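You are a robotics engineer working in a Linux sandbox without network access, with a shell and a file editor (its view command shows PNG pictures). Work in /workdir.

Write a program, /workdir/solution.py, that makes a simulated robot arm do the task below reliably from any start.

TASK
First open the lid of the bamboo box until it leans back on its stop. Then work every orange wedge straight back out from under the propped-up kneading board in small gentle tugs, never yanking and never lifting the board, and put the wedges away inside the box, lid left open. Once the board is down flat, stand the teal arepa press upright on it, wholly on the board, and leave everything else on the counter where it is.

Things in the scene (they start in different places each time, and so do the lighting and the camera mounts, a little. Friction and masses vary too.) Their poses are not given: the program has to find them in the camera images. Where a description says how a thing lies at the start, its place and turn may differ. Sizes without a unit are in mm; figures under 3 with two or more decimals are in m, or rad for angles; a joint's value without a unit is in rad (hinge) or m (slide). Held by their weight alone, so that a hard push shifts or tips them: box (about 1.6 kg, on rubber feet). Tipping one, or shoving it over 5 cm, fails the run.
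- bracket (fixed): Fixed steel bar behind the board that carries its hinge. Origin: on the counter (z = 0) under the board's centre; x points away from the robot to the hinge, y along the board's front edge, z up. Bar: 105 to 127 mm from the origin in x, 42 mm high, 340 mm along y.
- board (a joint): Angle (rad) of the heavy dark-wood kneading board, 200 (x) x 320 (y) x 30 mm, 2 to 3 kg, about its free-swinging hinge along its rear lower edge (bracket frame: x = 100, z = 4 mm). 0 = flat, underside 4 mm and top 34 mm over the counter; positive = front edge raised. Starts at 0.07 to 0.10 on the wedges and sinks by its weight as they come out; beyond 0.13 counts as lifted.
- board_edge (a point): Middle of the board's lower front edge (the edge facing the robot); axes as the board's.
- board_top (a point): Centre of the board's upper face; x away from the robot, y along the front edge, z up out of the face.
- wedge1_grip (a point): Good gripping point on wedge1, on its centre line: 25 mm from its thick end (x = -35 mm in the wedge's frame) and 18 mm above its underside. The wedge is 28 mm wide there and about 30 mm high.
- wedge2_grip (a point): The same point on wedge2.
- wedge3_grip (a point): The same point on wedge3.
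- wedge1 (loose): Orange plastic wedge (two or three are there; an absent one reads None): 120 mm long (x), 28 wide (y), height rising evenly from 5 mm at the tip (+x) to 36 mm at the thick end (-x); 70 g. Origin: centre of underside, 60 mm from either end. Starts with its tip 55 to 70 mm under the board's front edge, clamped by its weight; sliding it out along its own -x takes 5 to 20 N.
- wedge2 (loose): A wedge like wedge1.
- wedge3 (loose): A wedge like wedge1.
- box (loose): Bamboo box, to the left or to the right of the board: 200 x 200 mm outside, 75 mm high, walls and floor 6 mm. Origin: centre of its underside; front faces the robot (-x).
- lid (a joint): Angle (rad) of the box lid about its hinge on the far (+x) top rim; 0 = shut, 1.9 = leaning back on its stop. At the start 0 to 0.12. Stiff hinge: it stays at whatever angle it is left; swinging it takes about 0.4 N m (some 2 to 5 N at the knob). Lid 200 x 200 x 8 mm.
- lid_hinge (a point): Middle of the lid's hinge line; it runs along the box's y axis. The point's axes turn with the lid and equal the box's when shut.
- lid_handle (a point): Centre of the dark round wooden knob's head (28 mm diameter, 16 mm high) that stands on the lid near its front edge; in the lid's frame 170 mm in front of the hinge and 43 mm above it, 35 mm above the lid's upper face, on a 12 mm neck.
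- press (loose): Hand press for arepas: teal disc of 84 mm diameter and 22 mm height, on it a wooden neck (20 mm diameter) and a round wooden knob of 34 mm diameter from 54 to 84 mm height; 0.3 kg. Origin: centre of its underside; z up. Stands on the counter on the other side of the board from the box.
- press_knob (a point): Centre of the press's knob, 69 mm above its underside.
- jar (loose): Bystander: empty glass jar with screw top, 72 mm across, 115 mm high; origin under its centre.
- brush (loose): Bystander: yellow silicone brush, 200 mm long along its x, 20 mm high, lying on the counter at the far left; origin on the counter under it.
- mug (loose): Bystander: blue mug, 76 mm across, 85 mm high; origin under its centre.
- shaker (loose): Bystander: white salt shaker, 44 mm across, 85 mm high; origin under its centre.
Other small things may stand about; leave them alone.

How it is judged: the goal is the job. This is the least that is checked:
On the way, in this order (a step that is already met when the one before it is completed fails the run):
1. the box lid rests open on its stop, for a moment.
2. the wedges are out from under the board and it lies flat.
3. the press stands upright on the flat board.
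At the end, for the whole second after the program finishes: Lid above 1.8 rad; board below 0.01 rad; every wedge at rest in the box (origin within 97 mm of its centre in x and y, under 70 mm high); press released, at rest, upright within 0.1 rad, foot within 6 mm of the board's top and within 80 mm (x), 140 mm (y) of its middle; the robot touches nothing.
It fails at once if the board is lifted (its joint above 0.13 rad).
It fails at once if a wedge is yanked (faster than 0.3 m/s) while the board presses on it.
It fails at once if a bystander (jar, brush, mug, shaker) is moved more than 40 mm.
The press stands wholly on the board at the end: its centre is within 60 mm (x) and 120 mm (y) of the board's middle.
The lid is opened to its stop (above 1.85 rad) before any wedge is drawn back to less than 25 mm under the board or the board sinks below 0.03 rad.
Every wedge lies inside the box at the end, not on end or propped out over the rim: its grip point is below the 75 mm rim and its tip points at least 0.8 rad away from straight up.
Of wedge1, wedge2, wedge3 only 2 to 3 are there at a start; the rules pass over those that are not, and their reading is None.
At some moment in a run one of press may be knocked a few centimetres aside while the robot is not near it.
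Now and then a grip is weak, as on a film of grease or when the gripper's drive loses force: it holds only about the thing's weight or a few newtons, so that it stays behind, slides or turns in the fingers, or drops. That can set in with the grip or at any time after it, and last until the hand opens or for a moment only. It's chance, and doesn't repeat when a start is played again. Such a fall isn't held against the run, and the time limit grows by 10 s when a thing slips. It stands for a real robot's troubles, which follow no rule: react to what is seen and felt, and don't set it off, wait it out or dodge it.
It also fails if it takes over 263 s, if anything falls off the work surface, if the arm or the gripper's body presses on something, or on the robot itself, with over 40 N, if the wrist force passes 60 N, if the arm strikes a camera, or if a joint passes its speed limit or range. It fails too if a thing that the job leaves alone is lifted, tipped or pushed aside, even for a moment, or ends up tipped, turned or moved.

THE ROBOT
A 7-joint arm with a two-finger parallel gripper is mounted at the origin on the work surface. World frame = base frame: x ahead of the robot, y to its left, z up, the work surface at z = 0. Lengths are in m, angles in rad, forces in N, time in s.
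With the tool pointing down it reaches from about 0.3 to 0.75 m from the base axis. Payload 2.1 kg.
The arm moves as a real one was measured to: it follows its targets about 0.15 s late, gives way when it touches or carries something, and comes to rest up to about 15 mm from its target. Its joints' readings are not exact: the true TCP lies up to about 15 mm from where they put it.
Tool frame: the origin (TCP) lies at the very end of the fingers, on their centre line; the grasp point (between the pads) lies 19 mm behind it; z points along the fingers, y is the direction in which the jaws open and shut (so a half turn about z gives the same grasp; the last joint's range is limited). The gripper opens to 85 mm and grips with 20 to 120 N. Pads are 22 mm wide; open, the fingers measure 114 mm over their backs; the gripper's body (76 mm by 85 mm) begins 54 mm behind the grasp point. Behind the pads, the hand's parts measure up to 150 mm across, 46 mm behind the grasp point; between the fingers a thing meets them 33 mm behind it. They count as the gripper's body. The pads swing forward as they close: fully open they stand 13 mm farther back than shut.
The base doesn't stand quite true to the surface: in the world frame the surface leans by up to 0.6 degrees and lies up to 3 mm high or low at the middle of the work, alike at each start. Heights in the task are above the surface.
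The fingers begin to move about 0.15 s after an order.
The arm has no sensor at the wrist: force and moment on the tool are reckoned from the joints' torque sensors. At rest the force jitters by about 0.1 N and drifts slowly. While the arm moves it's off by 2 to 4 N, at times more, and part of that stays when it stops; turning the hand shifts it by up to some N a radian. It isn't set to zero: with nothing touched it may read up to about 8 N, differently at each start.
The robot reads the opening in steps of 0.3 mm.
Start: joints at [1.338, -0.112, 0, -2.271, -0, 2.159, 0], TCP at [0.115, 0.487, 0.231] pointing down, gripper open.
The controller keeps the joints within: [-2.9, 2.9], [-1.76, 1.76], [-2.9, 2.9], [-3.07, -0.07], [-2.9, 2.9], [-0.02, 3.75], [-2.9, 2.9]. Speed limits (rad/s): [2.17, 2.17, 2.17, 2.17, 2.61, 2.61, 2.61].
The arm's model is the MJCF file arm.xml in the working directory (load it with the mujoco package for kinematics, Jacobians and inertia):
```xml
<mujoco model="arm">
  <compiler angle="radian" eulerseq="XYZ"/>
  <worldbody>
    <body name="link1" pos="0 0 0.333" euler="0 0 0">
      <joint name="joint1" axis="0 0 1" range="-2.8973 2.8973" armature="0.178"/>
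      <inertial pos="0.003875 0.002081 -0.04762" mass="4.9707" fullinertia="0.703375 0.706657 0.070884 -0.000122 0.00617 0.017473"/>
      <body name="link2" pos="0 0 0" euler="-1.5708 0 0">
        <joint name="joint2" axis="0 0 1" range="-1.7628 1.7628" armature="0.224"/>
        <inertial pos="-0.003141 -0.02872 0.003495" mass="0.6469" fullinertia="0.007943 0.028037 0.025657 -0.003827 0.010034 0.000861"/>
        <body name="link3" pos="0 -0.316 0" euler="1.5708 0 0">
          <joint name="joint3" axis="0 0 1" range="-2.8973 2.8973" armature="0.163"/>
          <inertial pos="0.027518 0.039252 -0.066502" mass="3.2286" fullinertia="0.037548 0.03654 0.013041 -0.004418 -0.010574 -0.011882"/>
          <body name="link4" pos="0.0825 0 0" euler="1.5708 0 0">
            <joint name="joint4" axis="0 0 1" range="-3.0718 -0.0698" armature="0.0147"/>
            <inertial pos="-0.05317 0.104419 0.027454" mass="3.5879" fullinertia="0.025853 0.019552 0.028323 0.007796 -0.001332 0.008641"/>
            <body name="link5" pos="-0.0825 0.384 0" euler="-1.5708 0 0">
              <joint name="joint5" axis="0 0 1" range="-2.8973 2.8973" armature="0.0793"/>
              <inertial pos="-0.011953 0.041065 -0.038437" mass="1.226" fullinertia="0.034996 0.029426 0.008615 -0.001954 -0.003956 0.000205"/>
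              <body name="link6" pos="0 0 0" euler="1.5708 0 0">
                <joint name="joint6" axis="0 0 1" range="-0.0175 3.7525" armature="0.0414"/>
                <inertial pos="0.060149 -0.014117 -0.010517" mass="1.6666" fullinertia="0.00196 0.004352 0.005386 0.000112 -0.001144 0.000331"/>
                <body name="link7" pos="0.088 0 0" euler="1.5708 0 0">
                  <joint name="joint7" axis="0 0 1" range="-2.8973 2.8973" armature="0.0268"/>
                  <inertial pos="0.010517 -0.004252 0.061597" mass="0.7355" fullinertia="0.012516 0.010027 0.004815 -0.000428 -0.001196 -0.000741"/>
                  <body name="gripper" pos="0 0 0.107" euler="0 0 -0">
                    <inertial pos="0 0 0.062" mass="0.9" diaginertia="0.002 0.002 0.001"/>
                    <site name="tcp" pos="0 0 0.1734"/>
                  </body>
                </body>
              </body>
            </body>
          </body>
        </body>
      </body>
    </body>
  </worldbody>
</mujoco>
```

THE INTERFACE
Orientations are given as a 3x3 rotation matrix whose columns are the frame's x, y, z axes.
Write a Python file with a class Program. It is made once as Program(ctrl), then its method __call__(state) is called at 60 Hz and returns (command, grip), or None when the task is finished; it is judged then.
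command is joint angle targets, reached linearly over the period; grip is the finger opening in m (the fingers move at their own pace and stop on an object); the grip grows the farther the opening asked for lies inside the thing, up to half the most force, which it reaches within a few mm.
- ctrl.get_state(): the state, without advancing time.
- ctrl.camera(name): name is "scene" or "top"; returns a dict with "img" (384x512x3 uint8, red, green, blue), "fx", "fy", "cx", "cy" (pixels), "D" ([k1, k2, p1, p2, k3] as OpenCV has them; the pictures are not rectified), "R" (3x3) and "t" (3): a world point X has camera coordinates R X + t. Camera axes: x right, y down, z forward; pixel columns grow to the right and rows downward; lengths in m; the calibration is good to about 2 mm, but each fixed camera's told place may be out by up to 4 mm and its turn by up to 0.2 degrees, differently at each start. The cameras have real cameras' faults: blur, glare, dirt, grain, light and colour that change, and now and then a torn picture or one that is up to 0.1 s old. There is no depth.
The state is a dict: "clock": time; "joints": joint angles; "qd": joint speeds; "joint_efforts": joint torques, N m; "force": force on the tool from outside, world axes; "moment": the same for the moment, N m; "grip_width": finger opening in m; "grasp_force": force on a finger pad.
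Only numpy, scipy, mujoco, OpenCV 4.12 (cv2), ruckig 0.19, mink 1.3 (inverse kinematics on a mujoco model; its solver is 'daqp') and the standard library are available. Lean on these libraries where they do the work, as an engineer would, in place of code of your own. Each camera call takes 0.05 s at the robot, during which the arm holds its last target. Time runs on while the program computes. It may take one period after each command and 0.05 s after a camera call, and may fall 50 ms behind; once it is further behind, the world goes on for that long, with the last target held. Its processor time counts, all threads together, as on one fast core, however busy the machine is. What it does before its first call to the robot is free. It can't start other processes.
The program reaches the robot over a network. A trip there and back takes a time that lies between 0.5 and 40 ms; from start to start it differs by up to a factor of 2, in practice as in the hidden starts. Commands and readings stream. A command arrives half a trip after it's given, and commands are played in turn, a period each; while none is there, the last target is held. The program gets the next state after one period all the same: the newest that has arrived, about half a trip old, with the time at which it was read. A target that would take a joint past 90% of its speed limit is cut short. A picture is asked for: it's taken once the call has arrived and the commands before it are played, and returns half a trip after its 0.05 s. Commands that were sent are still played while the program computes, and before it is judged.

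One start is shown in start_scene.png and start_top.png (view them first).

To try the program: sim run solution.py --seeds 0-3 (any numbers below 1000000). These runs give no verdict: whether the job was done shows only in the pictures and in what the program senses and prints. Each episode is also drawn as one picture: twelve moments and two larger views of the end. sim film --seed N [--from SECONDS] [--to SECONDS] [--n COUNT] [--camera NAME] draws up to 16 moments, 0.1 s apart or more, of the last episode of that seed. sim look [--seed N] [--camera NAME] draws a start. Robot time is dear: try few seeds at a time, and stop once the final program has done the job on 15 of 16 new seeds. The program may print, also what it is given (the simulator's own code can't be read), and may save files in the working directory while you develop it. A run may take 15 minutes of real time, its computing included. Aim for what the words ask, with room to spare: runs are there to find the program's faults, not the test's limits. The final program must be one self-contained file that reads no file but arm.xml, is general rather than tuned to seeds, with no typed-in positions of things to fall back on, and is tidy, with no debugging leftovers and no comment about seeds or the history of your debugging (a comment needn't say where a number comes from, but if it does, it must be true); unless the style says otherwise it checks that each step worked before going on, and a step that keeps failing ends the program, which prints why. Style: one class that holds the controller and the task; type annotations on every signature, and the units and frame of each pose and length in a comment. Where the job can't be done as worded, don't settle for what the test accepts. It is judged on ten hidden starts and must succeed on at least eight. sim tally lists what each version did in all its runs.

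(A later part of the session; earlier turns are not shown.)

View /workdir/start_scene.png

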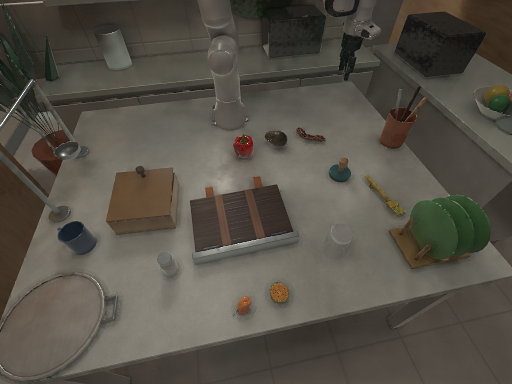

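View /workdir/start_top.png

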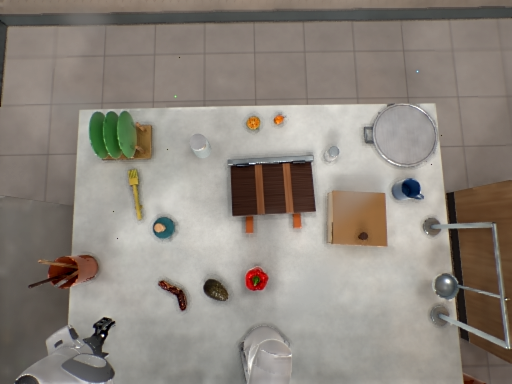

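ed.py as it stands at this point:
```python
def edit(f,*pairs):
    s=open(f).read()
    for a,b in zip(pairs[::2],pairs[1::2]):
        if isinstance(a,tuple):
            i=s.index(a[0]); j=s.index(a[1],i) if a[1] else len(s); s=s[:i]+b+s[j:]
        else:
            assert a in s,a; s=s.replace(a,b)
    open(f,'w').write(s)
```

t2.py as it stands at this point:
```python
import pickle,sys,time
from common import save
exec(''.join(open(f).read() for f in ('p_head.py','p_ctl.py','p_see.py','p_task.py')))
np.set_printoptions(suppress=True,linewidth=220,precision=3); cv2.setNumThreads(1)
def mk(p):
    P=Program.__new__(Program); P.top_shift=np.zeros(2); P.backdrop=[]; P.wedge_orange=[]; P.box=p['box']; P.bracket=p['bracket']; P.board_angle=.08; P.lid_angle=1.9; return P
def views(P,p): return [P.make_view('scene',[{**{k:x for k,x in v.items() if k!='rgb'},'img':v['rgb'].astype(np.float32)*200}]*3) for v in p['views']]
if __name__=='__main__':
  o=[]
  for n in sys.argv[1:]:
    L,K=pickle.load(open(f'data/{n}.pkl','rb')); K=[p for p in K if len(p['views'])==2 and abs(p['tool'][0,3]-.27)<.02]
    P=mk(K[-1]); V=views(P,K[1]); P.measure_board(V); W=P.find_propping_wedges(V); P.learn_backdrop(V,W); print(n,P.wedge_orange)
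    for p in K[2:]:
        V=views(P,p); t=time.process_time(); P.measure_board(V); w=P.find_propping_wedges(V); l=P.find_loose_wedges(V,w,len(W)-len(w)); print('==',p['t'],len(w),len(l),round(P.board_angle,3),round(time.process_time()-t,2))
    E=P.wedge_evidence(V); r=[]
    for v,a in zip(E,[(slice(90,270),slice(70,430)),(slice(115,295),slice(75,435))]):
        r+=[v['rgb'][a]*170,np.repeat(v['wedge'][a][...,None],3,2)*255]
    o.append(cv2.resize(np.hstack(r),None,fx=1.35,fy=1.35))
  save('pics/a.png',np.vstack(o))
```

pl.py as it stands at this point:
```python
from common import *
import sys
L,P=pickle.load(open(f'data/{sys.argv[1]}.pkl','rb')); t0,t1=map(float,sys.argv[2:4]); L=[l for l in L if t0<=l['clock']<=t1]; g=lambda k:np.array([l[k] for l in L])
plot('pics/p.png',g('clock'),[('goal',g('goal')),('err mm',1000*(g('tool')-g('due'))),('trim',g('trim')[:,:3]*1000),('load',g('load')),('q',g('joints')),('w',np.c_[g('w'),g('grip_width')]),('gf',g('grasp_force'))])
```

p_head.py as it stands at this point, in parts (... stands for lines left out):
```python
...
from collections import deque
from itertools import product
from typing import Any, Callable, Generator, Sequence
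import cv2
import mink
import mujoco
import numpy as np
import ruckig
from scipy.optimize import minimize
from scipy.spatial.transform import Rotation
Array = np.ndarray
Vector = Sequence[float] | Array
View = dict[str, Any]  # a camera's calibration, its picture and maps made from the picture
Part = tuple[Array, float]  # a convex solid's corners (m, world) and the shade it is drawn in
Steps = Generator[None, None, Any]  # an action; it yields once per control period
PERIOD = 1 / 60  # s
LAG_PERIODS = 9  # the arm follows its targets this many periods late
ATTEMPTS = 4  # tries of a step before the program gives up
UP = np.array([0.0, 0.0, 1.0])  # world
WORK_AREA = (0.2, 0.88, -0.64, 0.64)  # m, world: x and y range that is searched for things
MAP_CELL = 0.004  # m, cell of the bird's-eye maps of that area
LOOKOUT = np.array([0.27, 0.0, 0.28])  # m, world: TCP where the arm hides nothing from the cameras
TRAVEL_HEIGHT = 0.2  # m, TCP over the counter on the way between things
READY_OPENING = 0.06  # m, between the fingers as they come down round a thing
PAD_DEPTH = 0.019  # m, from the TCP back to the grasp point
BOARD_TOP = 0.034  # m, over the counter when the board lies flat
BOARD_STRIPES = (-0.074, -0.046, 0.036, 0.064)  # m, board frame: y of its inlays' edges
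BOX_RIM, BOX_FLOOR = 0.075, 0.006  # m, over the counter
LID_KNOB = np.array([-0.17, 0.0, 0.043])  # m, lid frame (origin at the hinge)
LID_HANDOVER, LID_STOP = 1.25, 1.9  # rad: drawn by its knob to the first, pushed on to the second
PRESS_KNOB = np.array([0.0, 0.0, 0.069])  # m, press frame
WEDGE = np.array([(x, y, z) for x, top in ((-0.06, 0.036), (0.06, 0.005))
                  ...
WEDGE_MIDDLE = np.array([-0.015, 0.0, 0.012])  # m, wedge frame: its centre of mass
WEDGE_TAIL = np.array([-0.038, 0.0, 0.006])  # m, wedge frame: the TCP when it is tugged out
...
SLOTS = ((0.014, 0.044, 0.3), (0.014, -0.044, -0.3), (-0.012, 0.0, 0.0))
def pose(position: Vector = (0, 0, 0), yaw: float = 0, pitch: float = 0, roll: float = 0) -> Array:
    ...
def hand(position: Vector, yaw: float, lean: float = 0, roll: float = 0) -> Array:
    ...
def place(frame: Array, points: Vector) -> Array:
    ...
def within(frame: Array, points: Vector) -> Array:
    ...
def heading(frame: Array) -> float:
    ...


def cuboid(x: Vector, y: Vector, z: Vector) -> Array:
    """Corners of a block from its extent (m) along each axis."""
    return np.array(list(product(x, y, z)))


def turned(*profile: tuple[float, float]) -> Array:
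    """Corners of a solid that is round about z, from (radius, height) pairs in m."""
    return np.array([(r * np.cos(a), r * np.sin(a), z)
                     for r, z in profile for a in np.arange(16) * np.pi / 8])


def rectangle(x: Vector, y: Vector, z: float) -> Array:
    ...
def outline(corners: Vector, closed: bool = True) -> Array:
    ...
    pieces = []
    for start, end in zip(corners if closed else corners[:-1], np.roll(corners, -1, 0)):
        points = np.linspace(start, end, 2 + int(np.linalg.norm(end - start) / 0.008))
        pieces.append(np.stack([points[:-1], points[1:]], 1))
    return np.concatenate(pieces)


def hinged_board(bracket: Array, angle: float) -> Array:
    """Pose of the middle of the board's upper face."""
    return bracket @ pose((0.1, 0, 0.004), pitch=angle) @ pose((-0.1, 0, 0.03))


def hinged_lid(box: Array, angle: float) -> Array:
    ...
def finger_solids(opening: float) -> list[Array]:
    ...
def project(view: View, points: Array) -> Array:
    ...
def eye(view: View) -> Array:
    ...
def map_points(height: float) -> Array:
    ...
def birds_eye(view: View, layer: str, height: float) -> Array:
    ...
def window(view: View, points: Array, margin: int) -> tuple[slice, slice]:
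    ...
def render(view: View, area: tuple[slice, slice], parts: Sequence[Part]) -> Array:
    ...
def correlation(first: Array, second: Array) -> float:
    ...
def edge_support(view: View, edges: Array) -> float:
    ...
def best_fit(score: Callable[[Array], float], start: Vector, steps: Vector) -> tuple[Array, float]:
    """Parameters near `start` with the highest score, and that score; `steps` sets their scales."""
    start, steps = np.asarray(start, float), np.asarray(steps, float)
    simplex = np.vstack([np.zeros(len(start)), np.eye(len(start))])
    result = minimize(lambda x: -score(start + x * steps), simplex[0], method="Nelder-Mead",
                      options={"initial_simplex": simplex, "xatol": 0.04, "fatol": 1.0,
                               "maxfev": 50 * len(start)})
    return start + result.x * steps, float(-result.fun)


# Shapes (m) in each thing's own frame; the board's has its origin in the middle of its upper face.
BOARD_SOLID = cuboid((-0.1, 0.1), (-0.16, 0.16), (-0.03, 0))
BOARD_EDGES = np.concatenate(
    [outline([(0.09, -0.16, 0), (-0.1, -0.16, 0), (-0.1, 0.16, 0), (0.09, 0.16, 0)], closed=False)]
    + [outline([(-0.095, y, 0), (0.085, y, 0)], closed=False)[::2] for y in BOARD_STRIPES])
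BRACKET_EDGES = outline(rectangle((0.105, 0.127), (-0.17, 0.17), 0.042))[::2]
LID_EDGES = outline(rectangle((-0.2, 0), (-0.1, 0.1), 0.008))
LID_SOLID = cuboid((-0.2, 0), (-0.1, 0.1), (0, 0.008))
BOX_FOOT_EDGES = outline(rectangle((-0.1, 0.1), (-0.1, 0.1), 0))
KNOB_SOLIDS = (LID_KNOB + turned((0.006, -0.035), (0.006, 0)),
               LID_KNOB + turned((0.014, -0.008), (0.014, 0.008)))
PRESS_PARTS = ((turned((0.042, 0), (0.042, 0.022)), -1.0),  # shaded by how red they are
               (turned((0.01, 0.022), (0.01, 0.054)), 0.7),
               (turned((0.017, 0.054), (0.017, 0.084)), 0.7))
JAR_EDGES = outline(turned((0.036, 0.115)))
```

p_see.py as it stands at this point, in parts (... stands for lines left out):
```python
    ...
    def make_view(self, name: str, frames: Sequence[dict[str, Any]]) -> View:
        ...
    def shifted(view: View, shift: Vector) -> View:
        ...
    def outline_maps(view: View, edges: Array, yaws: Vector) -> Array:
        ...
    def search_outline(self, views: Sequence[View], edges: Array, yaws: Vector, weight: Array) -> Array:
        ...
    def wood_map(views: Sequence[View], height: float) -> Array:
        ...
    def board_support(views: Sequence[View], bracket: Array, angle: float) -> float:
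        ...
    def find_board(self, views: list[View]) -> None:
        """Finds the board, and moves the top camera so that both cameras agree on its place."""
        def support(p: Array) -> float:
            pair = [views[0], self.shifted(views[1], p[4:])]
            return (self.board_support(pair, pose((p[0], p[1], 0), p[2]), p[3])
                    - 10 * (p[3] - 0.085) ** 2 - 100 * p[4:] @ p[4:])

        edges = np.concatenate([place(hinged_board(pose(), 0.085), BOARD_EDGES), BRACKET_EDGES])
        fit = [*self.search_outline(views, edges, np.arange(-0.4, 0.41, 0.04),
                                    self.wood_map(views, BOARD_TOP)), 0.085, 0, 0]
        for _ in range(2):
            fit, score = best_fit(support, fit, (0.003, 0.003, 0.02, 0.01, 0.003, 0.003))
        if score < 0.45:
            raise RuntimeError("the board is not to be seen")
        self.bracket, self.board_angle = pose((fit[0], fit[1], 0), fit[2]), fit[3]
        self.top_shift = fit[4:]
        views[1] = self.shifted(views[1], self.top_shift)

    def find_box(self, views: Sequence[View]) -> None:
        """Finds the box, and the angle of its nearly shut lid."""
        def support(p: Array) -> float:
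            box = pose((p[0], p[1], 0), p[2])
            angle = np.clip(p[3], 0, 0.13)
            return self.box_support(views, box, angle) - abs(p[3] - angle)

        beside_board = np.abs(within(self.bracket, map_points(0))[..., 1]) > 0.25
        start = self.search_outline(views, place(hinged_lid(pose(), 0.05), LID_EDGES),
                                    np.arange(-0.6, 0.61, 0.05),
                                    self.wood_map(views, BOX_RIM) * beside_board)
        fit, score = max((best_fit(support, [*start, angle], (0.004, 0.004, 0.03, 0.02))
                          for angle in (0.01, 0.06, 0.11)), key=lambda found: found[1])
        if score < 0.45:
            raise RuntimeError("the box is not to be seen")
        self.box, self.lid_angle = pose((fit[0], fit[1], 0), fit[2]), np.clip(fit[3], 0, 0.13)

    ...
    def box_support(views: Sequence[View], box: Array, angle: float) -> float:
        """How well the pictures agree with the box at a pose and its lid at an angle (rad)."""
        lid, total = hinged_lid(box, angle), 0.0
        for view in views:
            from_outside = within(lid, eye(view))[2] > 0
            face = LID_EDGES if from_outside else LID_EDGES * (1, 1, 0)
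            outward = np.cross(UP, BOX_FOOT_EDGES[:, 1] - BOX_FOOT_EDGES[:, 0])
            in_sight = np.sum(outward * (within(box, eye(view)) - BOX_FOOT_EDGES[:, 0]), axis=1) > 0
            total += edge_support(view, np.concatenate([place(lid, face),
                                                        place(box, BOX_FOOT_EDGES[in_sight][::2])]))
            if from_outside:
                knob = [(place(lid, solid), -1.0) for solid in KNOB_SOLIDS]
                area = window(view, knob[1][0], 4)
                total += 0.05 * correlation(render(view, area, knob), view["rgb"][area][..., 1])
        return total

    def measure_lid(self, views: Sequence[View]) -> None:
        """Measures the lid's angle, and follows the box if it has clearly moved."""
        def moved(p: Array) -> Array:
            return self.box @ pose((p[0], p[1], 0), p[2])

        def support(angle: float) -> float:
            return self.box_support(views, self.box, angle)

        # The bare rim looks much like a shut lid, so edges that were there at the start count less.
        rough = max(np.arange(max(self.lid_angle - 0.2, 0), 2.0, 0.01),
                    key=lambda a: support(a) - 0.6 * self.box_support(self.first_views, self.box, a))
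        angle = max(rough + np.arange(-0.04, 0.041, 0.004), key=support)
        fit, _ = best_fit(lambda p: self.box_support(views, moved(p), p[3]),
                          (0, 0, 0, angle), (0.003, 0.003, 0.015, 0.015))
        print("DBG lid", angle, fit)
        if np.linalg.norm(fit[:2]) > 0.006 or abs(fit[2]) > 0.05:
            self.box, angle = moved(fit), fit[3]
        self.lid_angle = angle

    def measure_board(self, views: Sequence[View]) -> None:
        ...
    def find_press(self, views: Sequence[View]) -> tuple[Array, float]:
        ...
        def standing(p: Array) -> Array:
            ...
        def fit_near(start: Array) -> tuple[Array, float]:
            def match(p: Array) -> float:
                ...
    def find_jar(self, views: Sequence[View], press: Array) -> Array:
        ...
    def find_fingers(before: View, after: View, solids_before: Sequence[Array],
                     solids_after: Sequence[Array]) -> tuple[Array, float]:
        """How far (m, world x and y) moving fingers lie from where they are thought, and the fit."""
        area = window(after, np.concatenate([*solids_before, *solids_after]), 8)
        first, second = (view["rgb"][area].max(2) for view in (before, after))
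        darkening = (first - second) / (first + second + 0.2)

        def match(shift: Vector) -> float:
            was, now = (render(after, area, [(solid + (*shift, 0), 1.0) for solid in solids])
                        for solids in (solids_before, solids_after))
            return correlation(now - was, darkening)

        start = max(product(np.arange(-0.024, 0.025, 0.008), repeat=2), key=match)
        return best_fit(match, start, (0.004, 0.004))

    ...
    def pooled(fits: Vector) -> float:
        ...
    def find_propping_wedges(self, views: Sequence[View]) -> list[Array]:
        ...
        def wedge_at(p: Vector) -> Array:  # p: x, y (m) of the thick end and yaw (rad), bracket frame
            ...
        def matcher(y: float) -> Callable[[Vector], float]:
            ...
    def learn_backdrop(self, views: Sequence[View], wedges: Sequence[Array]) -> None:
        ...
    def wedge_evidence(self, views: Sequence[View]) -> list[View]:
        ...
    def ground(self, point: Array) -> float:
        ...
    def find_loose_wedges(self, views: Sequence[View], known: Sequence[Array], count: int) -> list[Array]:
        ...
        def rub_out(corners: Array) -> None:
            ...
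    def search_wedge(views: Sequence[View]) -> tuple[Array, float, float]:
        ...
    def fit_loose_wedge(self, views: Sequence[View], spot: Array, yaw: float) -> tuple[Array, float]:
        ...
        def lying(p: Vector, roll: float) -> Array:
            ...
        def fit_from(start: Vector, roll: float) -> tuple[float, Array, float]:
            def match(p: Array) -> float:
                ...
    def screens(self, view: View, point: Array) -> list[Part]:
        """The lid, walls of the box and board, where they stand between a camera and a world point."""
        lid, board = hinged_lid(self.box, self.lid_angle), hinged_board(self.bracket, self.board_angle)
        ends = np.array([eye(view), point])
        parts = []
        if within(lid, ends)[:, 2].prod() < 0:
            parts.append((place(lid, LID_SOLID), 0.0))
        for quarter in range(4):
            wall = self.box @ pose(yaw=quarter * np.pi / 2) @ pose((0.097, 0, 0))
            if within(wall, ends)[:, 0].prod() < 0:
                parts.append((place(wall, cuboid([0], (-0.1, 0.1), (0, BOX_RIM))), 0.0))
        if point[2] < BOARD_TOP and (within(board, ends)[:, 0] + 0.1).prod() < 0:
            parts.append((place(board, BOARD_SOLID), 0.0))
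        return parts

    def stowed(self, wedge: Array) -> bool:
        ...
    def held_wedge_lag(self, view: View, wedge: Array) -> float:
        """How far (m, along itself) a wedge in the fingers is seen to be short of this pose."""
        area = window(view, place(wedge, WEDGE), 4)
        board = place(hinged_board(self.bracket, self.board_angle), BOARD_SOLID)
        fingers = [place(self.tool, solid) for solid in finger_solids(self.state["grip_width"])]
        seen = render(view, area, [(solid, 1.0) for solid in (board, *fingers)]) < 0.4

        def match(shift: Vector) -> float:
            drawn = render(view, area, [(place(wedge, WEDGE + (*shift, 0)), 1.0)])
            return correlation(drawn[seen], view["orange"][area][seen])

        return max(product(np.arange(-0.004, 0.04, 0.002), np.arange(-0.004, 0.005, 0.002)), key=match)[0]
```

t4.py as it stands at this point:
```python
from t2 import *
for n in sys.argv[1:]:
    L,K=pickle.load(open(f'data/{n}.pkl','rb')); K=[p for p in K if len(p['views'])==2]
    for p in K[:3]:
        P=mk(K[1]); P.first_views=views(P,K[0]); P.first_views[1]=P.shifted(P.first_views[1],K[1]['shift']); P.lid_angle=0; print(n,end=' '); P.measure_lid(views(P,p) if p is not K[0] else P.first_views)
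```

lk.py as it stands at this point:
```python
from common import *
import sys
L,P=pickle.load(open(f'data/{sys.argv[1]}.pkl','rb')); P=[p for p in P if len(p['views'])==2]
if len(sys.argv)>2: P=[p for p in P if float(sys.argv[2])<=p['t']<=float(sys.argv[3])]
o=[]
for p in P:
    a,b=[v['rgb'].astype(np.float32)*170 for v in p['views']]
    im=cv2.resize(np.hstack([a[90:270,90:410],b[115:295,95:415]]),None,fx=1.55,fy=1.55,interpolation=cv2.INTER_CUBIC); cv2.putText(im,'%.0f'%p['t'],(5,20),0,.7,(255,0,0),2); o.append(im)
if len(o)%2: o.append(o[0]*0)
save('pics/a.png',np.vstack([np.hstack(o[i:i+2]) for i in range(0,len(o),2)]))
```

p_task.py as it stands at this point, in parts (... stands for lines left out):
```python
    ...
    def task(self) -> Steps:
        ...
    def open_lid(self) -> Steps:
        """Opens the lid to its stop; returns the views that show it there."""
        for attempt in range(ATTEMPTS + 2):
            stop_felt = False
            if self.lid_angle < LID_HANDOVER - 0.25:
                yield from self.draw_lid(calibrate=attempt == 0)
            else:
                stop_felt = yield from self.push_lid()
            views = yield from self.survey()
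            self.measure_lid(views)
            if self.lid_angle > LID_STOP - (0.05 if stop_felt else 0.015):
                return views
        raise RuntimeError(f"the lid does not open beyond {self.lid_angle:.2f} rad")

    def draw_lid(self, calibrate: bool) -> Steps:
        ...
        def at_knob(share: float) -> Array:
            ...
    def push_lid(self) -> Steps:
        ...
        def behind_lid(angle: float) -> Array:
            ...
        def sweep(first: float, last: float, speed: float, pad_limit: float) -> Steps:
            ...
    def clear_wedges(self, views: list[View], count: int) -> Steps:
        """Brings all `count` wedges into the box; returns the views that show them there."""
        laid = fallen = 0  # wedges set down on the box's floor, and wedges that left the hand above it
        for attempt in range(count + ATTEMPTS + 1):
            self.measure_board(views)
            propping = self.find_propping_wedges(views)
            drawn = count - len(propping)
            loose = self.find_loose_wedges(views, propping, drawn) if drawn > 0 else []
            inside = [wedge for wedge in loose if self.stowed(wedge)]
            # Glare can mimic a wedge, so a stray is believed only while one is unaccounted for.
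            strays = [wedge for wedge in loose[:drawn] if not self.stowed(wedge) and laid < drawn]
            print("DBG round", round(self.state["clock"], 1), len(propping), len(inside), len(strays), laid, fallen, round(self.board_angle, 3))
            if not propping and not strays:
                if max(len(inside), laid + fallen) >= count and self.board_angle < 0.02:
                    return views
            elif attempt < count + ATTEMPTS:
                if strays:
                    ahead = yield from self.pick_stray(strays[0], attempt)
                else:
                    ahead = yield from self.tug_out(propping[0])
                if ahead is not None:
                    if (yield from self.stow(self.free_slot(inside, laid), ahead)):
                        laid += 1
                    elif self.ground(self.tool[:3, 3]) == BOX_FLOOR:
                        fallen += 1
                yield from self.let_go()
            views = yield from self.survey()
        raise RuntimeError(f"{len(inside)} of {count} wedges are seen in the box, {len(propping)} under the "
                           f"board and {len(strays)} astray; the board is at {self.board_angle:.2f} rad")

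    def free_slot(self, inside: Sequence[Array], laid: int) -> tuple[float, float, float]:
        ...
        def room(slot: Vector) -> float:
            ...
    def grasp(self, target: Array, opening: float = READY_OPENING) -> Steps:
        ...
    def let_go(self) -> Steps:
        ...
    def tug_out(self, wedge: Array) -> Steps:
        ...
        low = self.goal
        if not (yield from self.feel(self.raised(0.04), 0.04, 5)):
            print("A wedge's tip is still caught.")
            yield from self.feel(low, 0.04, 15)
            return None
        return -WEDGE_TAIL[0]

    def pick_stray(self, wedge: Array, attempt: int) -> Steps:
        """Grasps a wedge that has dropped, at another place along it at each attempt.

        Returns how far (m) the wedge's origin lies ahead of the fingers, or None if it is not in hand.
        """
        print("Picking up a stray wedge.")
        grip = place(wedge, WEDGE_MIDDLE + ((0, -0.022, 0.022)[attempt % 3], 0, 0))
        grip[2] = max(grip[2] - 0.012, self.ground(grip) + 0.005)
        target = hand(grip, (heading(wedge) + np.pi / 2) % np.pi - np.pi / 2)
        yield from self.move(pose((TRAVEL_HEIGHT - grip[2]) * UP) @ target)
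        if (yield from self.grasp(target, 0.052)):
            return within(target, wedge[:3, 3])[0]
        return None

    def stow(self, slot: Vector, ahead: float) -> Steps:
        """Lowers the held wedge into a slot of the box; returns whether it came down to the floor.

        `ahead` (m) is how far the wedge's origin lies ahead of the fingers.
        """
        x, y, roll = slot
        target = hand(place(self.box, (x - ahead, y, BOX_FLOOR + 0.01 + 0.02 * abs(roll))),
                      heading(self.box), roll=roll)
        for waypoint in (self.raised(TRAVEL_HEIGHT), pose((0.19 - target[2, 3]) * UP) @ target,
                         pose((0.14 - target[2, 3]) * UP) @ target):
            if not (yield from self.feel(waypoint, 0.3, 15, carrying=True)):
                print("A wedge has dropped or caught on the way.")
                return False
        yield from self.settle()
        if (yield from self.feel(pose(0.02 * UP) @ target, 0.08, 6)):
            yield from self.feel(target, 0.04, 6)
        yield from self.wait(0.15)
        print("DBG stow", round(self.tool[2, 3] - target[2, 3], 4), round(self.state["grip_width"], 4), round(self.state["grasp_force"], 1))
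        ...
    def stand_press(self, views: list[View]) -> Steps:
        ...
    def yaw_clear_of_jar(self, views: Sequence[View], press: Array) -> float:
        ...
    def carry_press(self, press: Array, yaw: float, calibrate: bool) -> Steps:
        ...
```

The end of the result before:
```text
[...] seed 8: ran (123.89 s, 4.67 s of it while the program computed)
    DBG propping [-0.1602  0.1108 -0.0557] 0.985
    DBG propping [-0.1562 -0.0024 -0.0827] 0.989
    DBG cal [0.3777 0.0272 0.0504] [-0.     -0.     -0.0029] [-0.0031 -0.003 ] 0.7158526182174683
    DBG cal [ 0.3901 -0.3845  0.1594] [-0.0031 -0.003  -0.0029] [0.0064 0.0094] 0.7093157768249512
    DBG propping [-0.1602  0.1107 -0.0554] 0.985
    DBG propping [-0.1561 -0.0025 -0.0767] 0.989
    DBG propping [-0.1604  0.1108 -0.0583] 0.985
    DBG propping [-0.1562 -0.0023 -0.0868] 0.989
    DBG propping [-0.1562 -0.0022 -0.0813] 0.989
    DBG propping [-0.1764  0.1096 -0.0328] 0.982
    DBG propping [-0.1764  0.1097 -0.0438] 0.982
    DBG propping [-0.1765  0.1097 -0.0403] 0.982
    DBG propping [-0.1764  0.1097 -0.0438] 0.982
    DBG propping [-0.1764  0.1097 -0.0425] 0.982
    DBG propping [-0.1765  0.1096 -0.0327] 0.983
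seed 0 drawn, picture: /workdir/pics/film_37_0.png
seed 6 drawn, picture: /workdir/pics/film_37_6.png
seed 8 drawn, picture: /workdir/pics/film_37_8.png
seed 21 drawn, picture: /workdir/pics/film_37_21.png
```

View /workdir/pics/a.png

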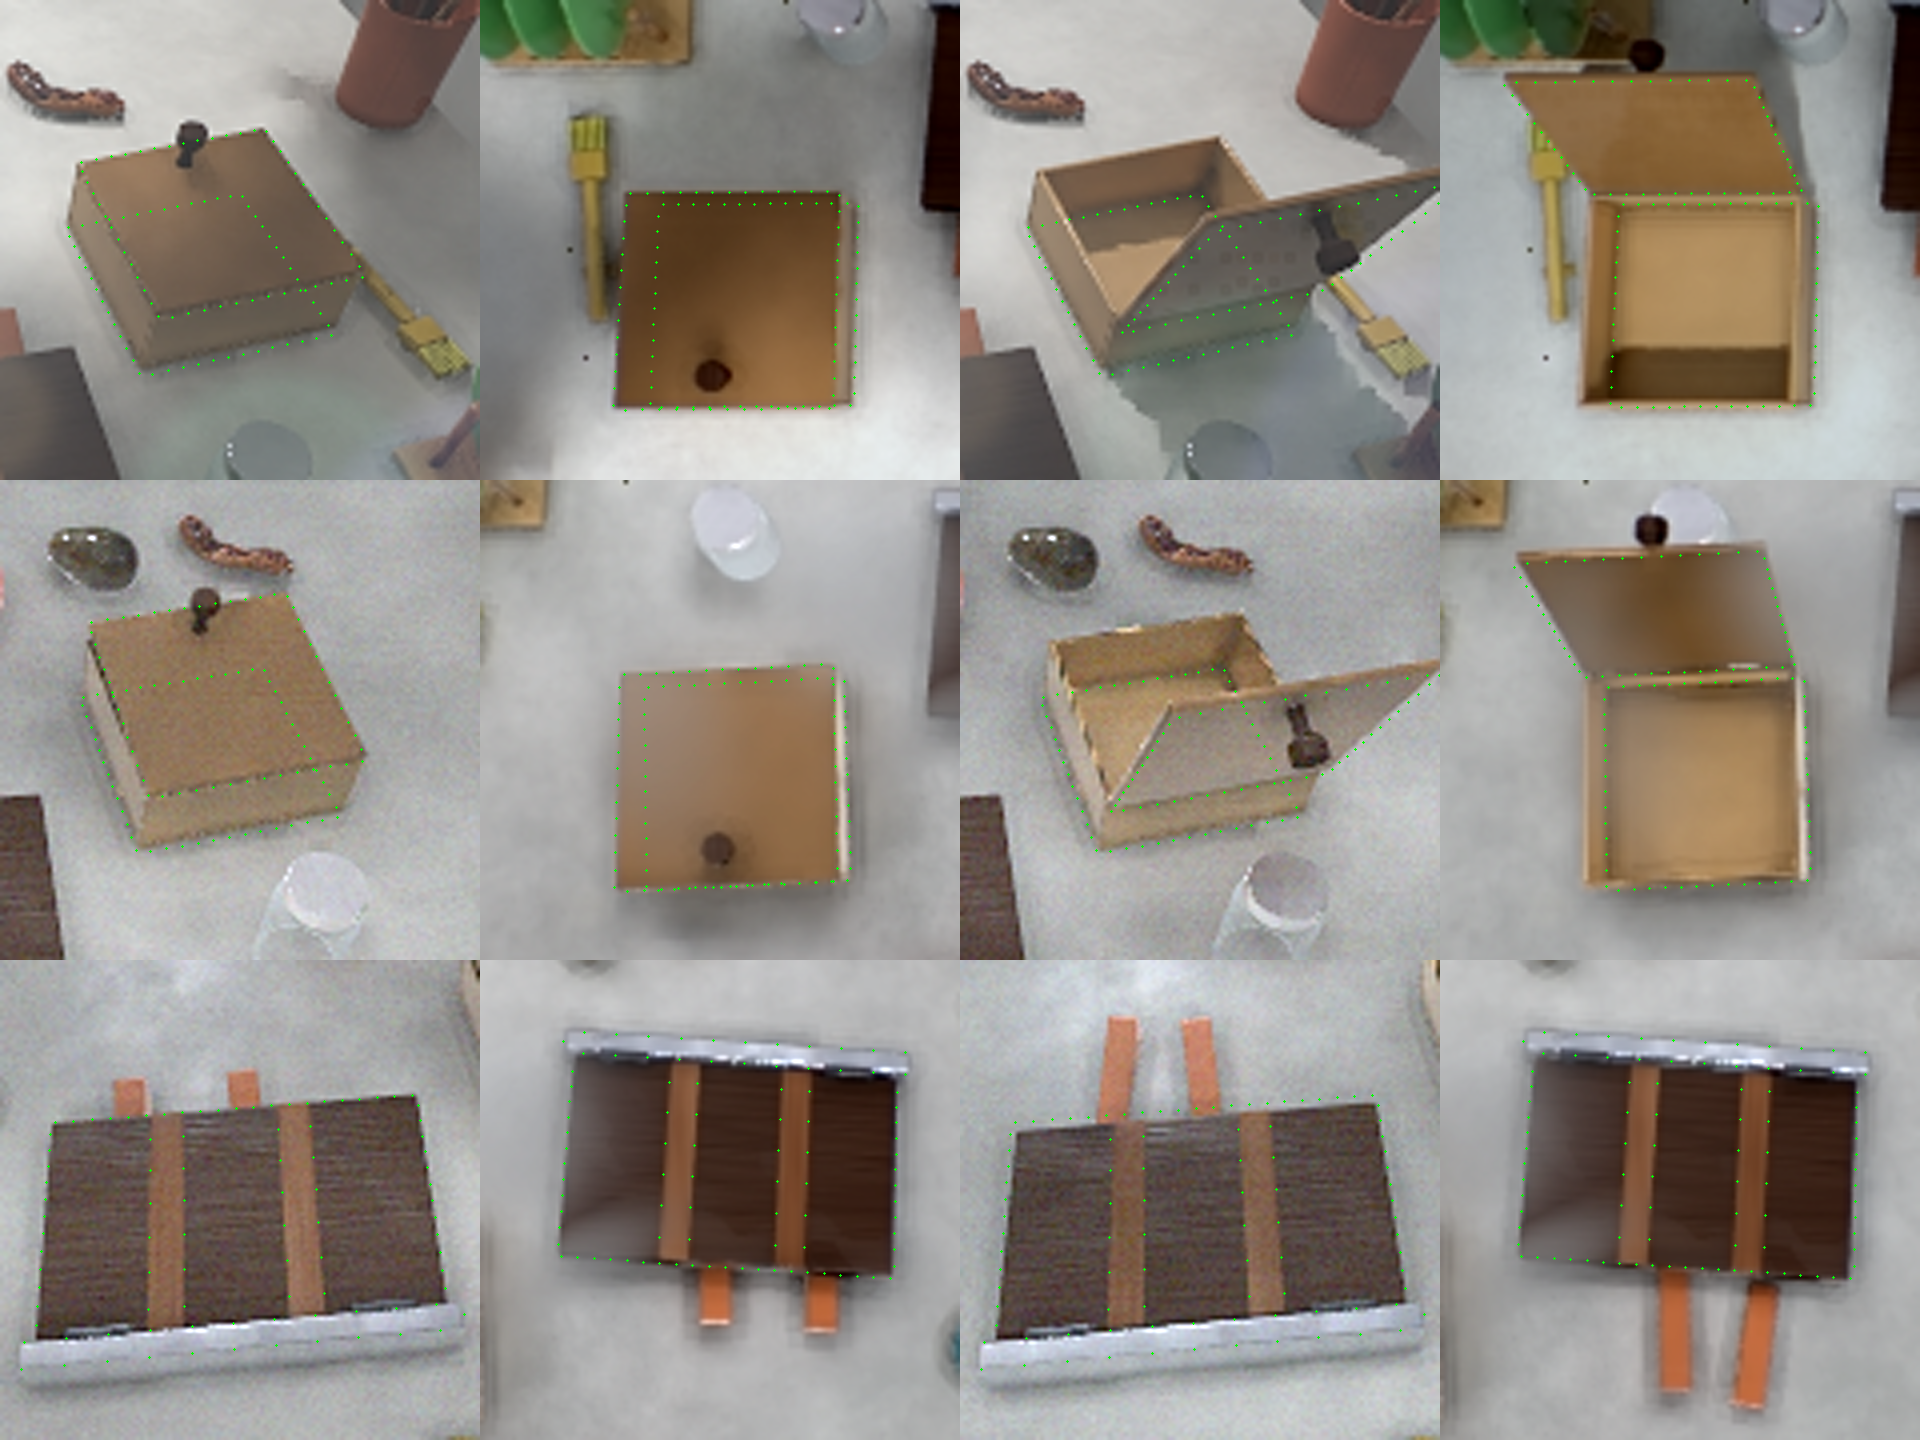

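```bash
cd /workdir; python - <<'E'
from ed import edit
edit('p_head.py',"BOX_FOOT_EDGES =","""LID_LOWER_EDGES = LID_EDGES * (1, 1, 0)
BOX_FOOT_EDGES =""",
"JAR_EDGES =","PALM = cuboid((-0.03, 0.03), (-0.04, 0.04), (-0.16, -0.09))  # tool frame\nJAR_EDGES =",
"def hinged_board",'''def facing(edges: Array, point: Array) -> Array:
    """Which pieces of a rectangle's outline have their outer side towards a point (m, same frame)."""
    outward = np.cross(UP, edges[:, 1] - edges[:, 0])
    return np.sum(outward * (point - edges[:, 0]), axis=1) > 0


def hinged_board''')
edit('p_see.py',('            from_outside = within','                knob = ['),'''            camera = within(lid, eye(view))
            near, far = (LID_EDGES, LID_LOWER_EDGES) if camera[2] > 0 else (LID_LOWER_EDGES, LID_EDGES)
            foot = BOX_FOOT_EDGES[facing(BOX_FOOT_EDGES, within(box, eye(view)))][::2]
            total += edge_support(view, np.concatenate(
                [place(lid, near), place(lid, far[facing(far, camera)]), place(box, foot)]))
            if camera[2] > 0:
''',
('''        def support(p: Array) -> float:
            box = pose''','        beside_board'),'''        def support(p: Array) -> float:  # p: x, y (m), yaw, lid angle (rad), z (m; the counter leans)
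            angle = np.clip(p[3], 0, 0.13)
            return (self.box_support(views, pose(p[[0, 1, 4]], p[2]), angle)
                    - abs(p[3] - angle) - 300 * p[4] ** 2)

''',"[*start, angle], (0.004, 0.004, 0.03, 0.02))","[*start, angle, 0], (0.004, 0.004, 0.03, 0.02, 0.003))",
"self.box, self.lid_angle = pose((fit[0], fit[1], 0), fit[2])","self.box, self.lid_angle = pose(fit[[0, 1, 4]], fit[2])")
E
cat > t4.py <<'E'
from t2 import *
for n in sys.argv[1:]:
    L,K=pickle.load(open(f'data/{n}.pkl','rb')); K=[p for p in K if len(p['views'])==2]
    P=mk(K[1]); P.first_views=views(P,K[0]); P.first_views[1]=P.shifted(P.first_views[1],K[1]['shift']); P.find_box(P.first_views); print(n,P.box[:3,3]-K[1]['box'][:3,3],np.r_[heading(P.box)-heading(K[1]['box']),P.lid_angle])
    for p in K[1:3]: print('    ',end=''); P.measure_lid(views(P,p))
E
python t4.py r1 r2 r11 r14 r19 r21 i0 i6 i8
cat > t6.py <<'E'
from t2 import *
o=[]
for n in sys.argv[1:]:
    L,K=pickle.load(open(f'data/{n}.pkl','rb'))
    for p in K:
        if len(p['views'])==1 and .02<p['w']<.03:
            P=mk(p); v,=views(P,p); u=project(v,p['tool'][:3,3]).astype(int); h=26;k=6; area=(slice(u[1]-h,u[1]+h),slice(u[0]-h,u[0]+h))
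            im=cv2.resize(v['rgb'][area]*190,None,fx=k,fy=k,interpolation=cv2.INTER_CUBIC)
            for e in [PALM,(WEDGE-WEDGE_TAIL)*(1,1,-1)]+finger_solids(p['w'])[-2:]:
                px=(project(v,place(p['tool'],e))-(area[1].start,area[0].start)+.5)*k-.5
                cv2.polylines(im,[cv2.convexHull(np.rint(px).astype(np.int32))],True,(0,255,0))
            o.append(im)
o+=[o[0]*0]*(-len(o)%6)
save('pics/a.png',np.vstack([np.hstack(o[i:i+6]) for i in range(0,len(o),6)]))
E
python t6.py i0 i6 r14 r19
```

View /workdir/pics/a.png

```text
r1 [ 0.001 -0.     0.005] [-0.006  0.09 ]
    DBG lid 1.24 [ 0.005 -0.004  0.014  1.224]
    DBG lid 1.889805235584398 [-0.001  0.002 -0.005  1.896]
r2 [ 0.    -0.     0.003] [-0.001  0.08 ]
    DBG lid 1.24 [-0.001 -0.001 -0.011  1.246]
    DBG lid 1.8960000000000008 [-0.002  0.001 -0.009  1.908]
r11 [-0.    -0.001 -0.001] [-0.001  0.036]
    DBG lid 1.24 [-0.001  0.003 -0.016  1.248]
    DBG lid 1.9000000000000008 [-0.001  0.001 -0.003  1.903]
r14 [-0.    -0.001 -0.   ] [-0.003  0.016]
    DBG lid 1.246 [ 0.     0.001 -0.017  1.242]
    DBG lid 1.9020000000000008 [ 0.    -0.    -0.011  1.903]
r19 [ 0.001 -0.     0.   ] [0.    0.041]
    DBG lid 1.224 [-0.001  0.003 -0.019  1.238]
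    DBG lid 1.8980000000000008 [-0.003  0.001  0.003  1.912]
r21 [ 0.    -0.001  0.003] [0.002 0.03 ]
    DBG lid 1.176 [-0.003  0.    -0.015  1.198]
    DBG lid 1.8760000000000008 [-0.003 -0.001 -0.017  1.894]
i0 [ 0.    -0.001  0.005] [-0.003  0.081]
    DBG lid 1.21 [-0.001 -0.    -0.009  1.22 ]
    DBG lid 1.9000000000000008 [-0.002  0.001 -0.015  1.908]
i6 [0.001 0.003 0.004] [-0.    0.02]
    DBG lid 1.28 [ 0.001  0.001 -0.008  1.275]
    DBG lid 1.9100000000000008 [-0.001 -0.004  0.007  1.907]
i8 [-0.001 -0.002 -0.002] [-0.001  0.   ]
    DBG lid 1.24 [-0.002  0.001 -0.008  1.254]
    DBG lid 1.8900000000000008 [-0.003  0.     0.001  1.907]
```

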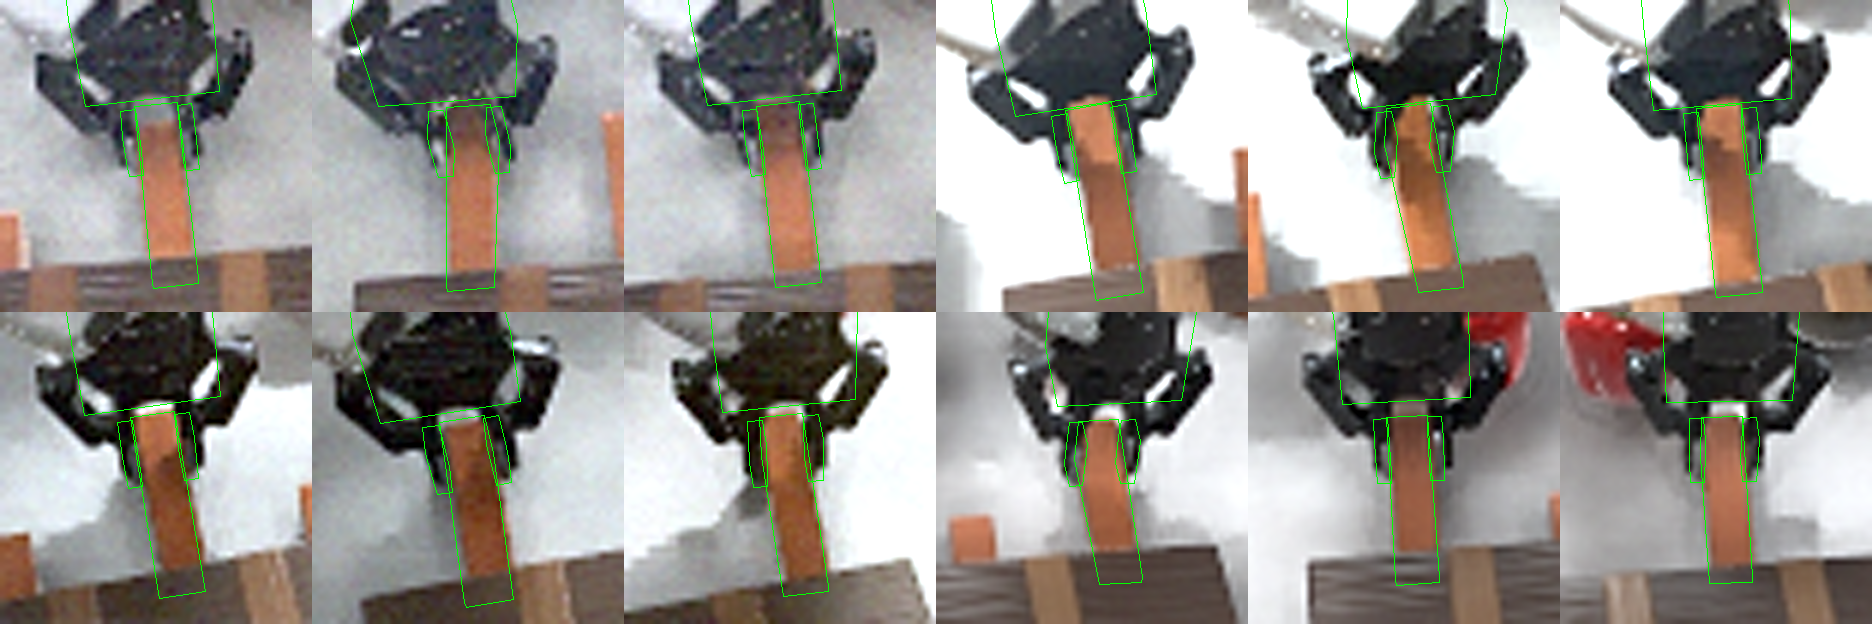

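```bash
cd /workdir; python - <<'E'
from ed import edit
edit('p_head.py',"PALM = cuboid((-0.03, 0.03), (-0.04, 0.04), (-0.16, -0.09))  # tool frame\n",
"HAND_BODY = turned((0.04, -0.08), (0.043, -0.16), (0.06, -0.2), (0.07, -0.28))  # tool frame\n",
"def turned",'''def gap(points: Array, frame: Array, block: Array) -> float:
    """Least distance (m) of world points from a block given in a frame; negative inside it."""
    local = within(frame, points)
    return float(np.maximum(block.min(0) - local, local - block.max(0)).max(1).min())


def turned''',
"BOX_FOOT_EDGES =","BOX_WALL = cuboid((0.094, 0.1), (-0.1, 0.1), (0, BOX_RIM))  # the others are quarter turns of it\nBOX_FOOT_EDGES =")
edit('p_see.py',"> 0.006 or abs(fit[2]) > 0.05","> 0.009 or abs(fit[2]) > 0.06",
('            wall = self.box @','        if point[2] < BOARD_TOP'),'''            side = self.box @ pose(yaw=quarter * np.pi / 2)
            if (within(side, ends)[:, 0] - 0.097).prod() < 0:
                parts.append((place(side, BOX_WALL), 0.0))
''',
'''< 0.4

        def match(shift''','''< 0.4
        red, green, blue = cv2.split(view["rgb"][area])
        hue = np.minimum(red - green, 3 * (green - blue)) / (red + 0.1)  # the same in the hand's shade

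        def match(shift''','view["orange"][area][seen])\n\n        return max','hue[seen])\n\n        return max')
edit('p_task.py',('    def pick_stray','    def stow('),'''    def pick_stray(self, wedge: Array, attempt: int) -> Steps:
        """Grasps a loose wedge, by a grasp that has room and that differs from attempt to attempt.

        Returns how far (m) the wedge's origin lies ahead of the fingers, or None if it is not in hand.
        """
        def grasp_pose(along: float, roll: float) -> Array:
            grip = place(wedge, WEDGE_MIDDLE + (along, 0, 0))
            grip[2] = max(grip[2] - 0.012, self.ground(grip) + 0.005 + 0.02 * abs(roll))
            return hand(grip, (heading(wedge) + np.pi / 2) % np.pi - np.pi / 2, roll=roll)

        def merit(choice: Vector) -> float:
            points = place(grasp_pose(*choice), np.concatenate([HAND_BODY, *finger_solids(opening)]))
            room = min(gap(points, frame, block) for frame, block in obstacles)
            return min(room, 0.01) - 0.01 * abs(choice[1]) + 0.002 * (choice[0] == grips[attempt % 2])

        print("Picking up a loose wedge.")
        opening, grips = 0.05, (0.0, -0.025, 0.02)  # m; the grips are along the wedge from its middle
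        obstacles = [(self.box @ pose(yaw=quarter * np.pi / 2), BOX_WALL) for quarter in range(4)]
        obstacles += [(hinged_lid(self.box, self.lid_angle), LID_SOLID),
                      (hinged_board(self.bracket, self.board_angle), BOARD_SOLID)]
        target = grasp_pose(*max(product(grips, np.linspace(-0.45, 0.45, 7)), key=merit))
        yield from self.move(pose((TRAVEL_HEIGHT - target[2, 3]) * UP) @ target)
        if (yield from self.grasp(target, opening)):
            return within(target, wedge[:3, 3])[0]
        return None

''',
'''                if strays:
''','''                if strays:
                    fallen = max(fallen - 1, 0)
''',"LID_STOP - (0.05 if stop_felt else 0.015)","LID_STOP - (0.07 if stop_felt else 0.015)")
E
python - <<'E'
from t2 import *
for n in 'i0 i6 i8 r1 r2 r11 r14 r19'.split():
    L,K=pickle.load(open(f'data/{n}.pkl','rb')); r=[]
    for p in K:
        if len(p['views'])in(1,2) and .025<p['w']<.03:
            P=mk(p); P.board_angle=p['board_angle']; P.tool=p['tool']; P.state={'grip_width':p['w']}; v=views(P,p)[0]
            r.append(round(P.held_wedge_lag(v,pose((*p['tool'][:2,3],0),heading(p['tool']))@pose((.038,0,0)))*1000))
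    f=np.array([np.linalg.norm(l['load']) for l in L]); i=f.argmax(); print(n,r,L[i]['clock'],L[i]['load'],L[i]['tool'])
E
python pl.py i6 155 172
```

View /workdir/pics/p.png

```text
i0 [20, 26, 20] 152.3167 [  0.577  -5.236 -20.696] [ 0.624 -0.123  0.111]
i6 [-4, -4, -2] 167.5417 [ -0.144   3.611 -23.976] [ 0.676 -0.027  0.101]
i8 [0] 88.75 [  1.764   4.84  -20.791] [ 0.444 -0.249  0.013]
r1 [-2, -4, -2] 8.2083 [-3.387 -2.132 11.116] [0.411 0.132 0.   ]
r2 [0, 2] 8.8833 [-6.612  0.217 12.419] [ 0.374 -0.058  0.   ]
r11 [-4, -4, 0] 126.675 [ -4.116   8.587 -25.028] [ 0.687 -0.349  0.105]
r14 [-2, 6, 0] 9.2 [-4.557  0.809  9.665] [ 0.435 -0.067  0.   ]
r19 [-2, -4, 0] 8.4083 [-5.352 -0.785 10.596] [0.376 0.113 0.   ]
```

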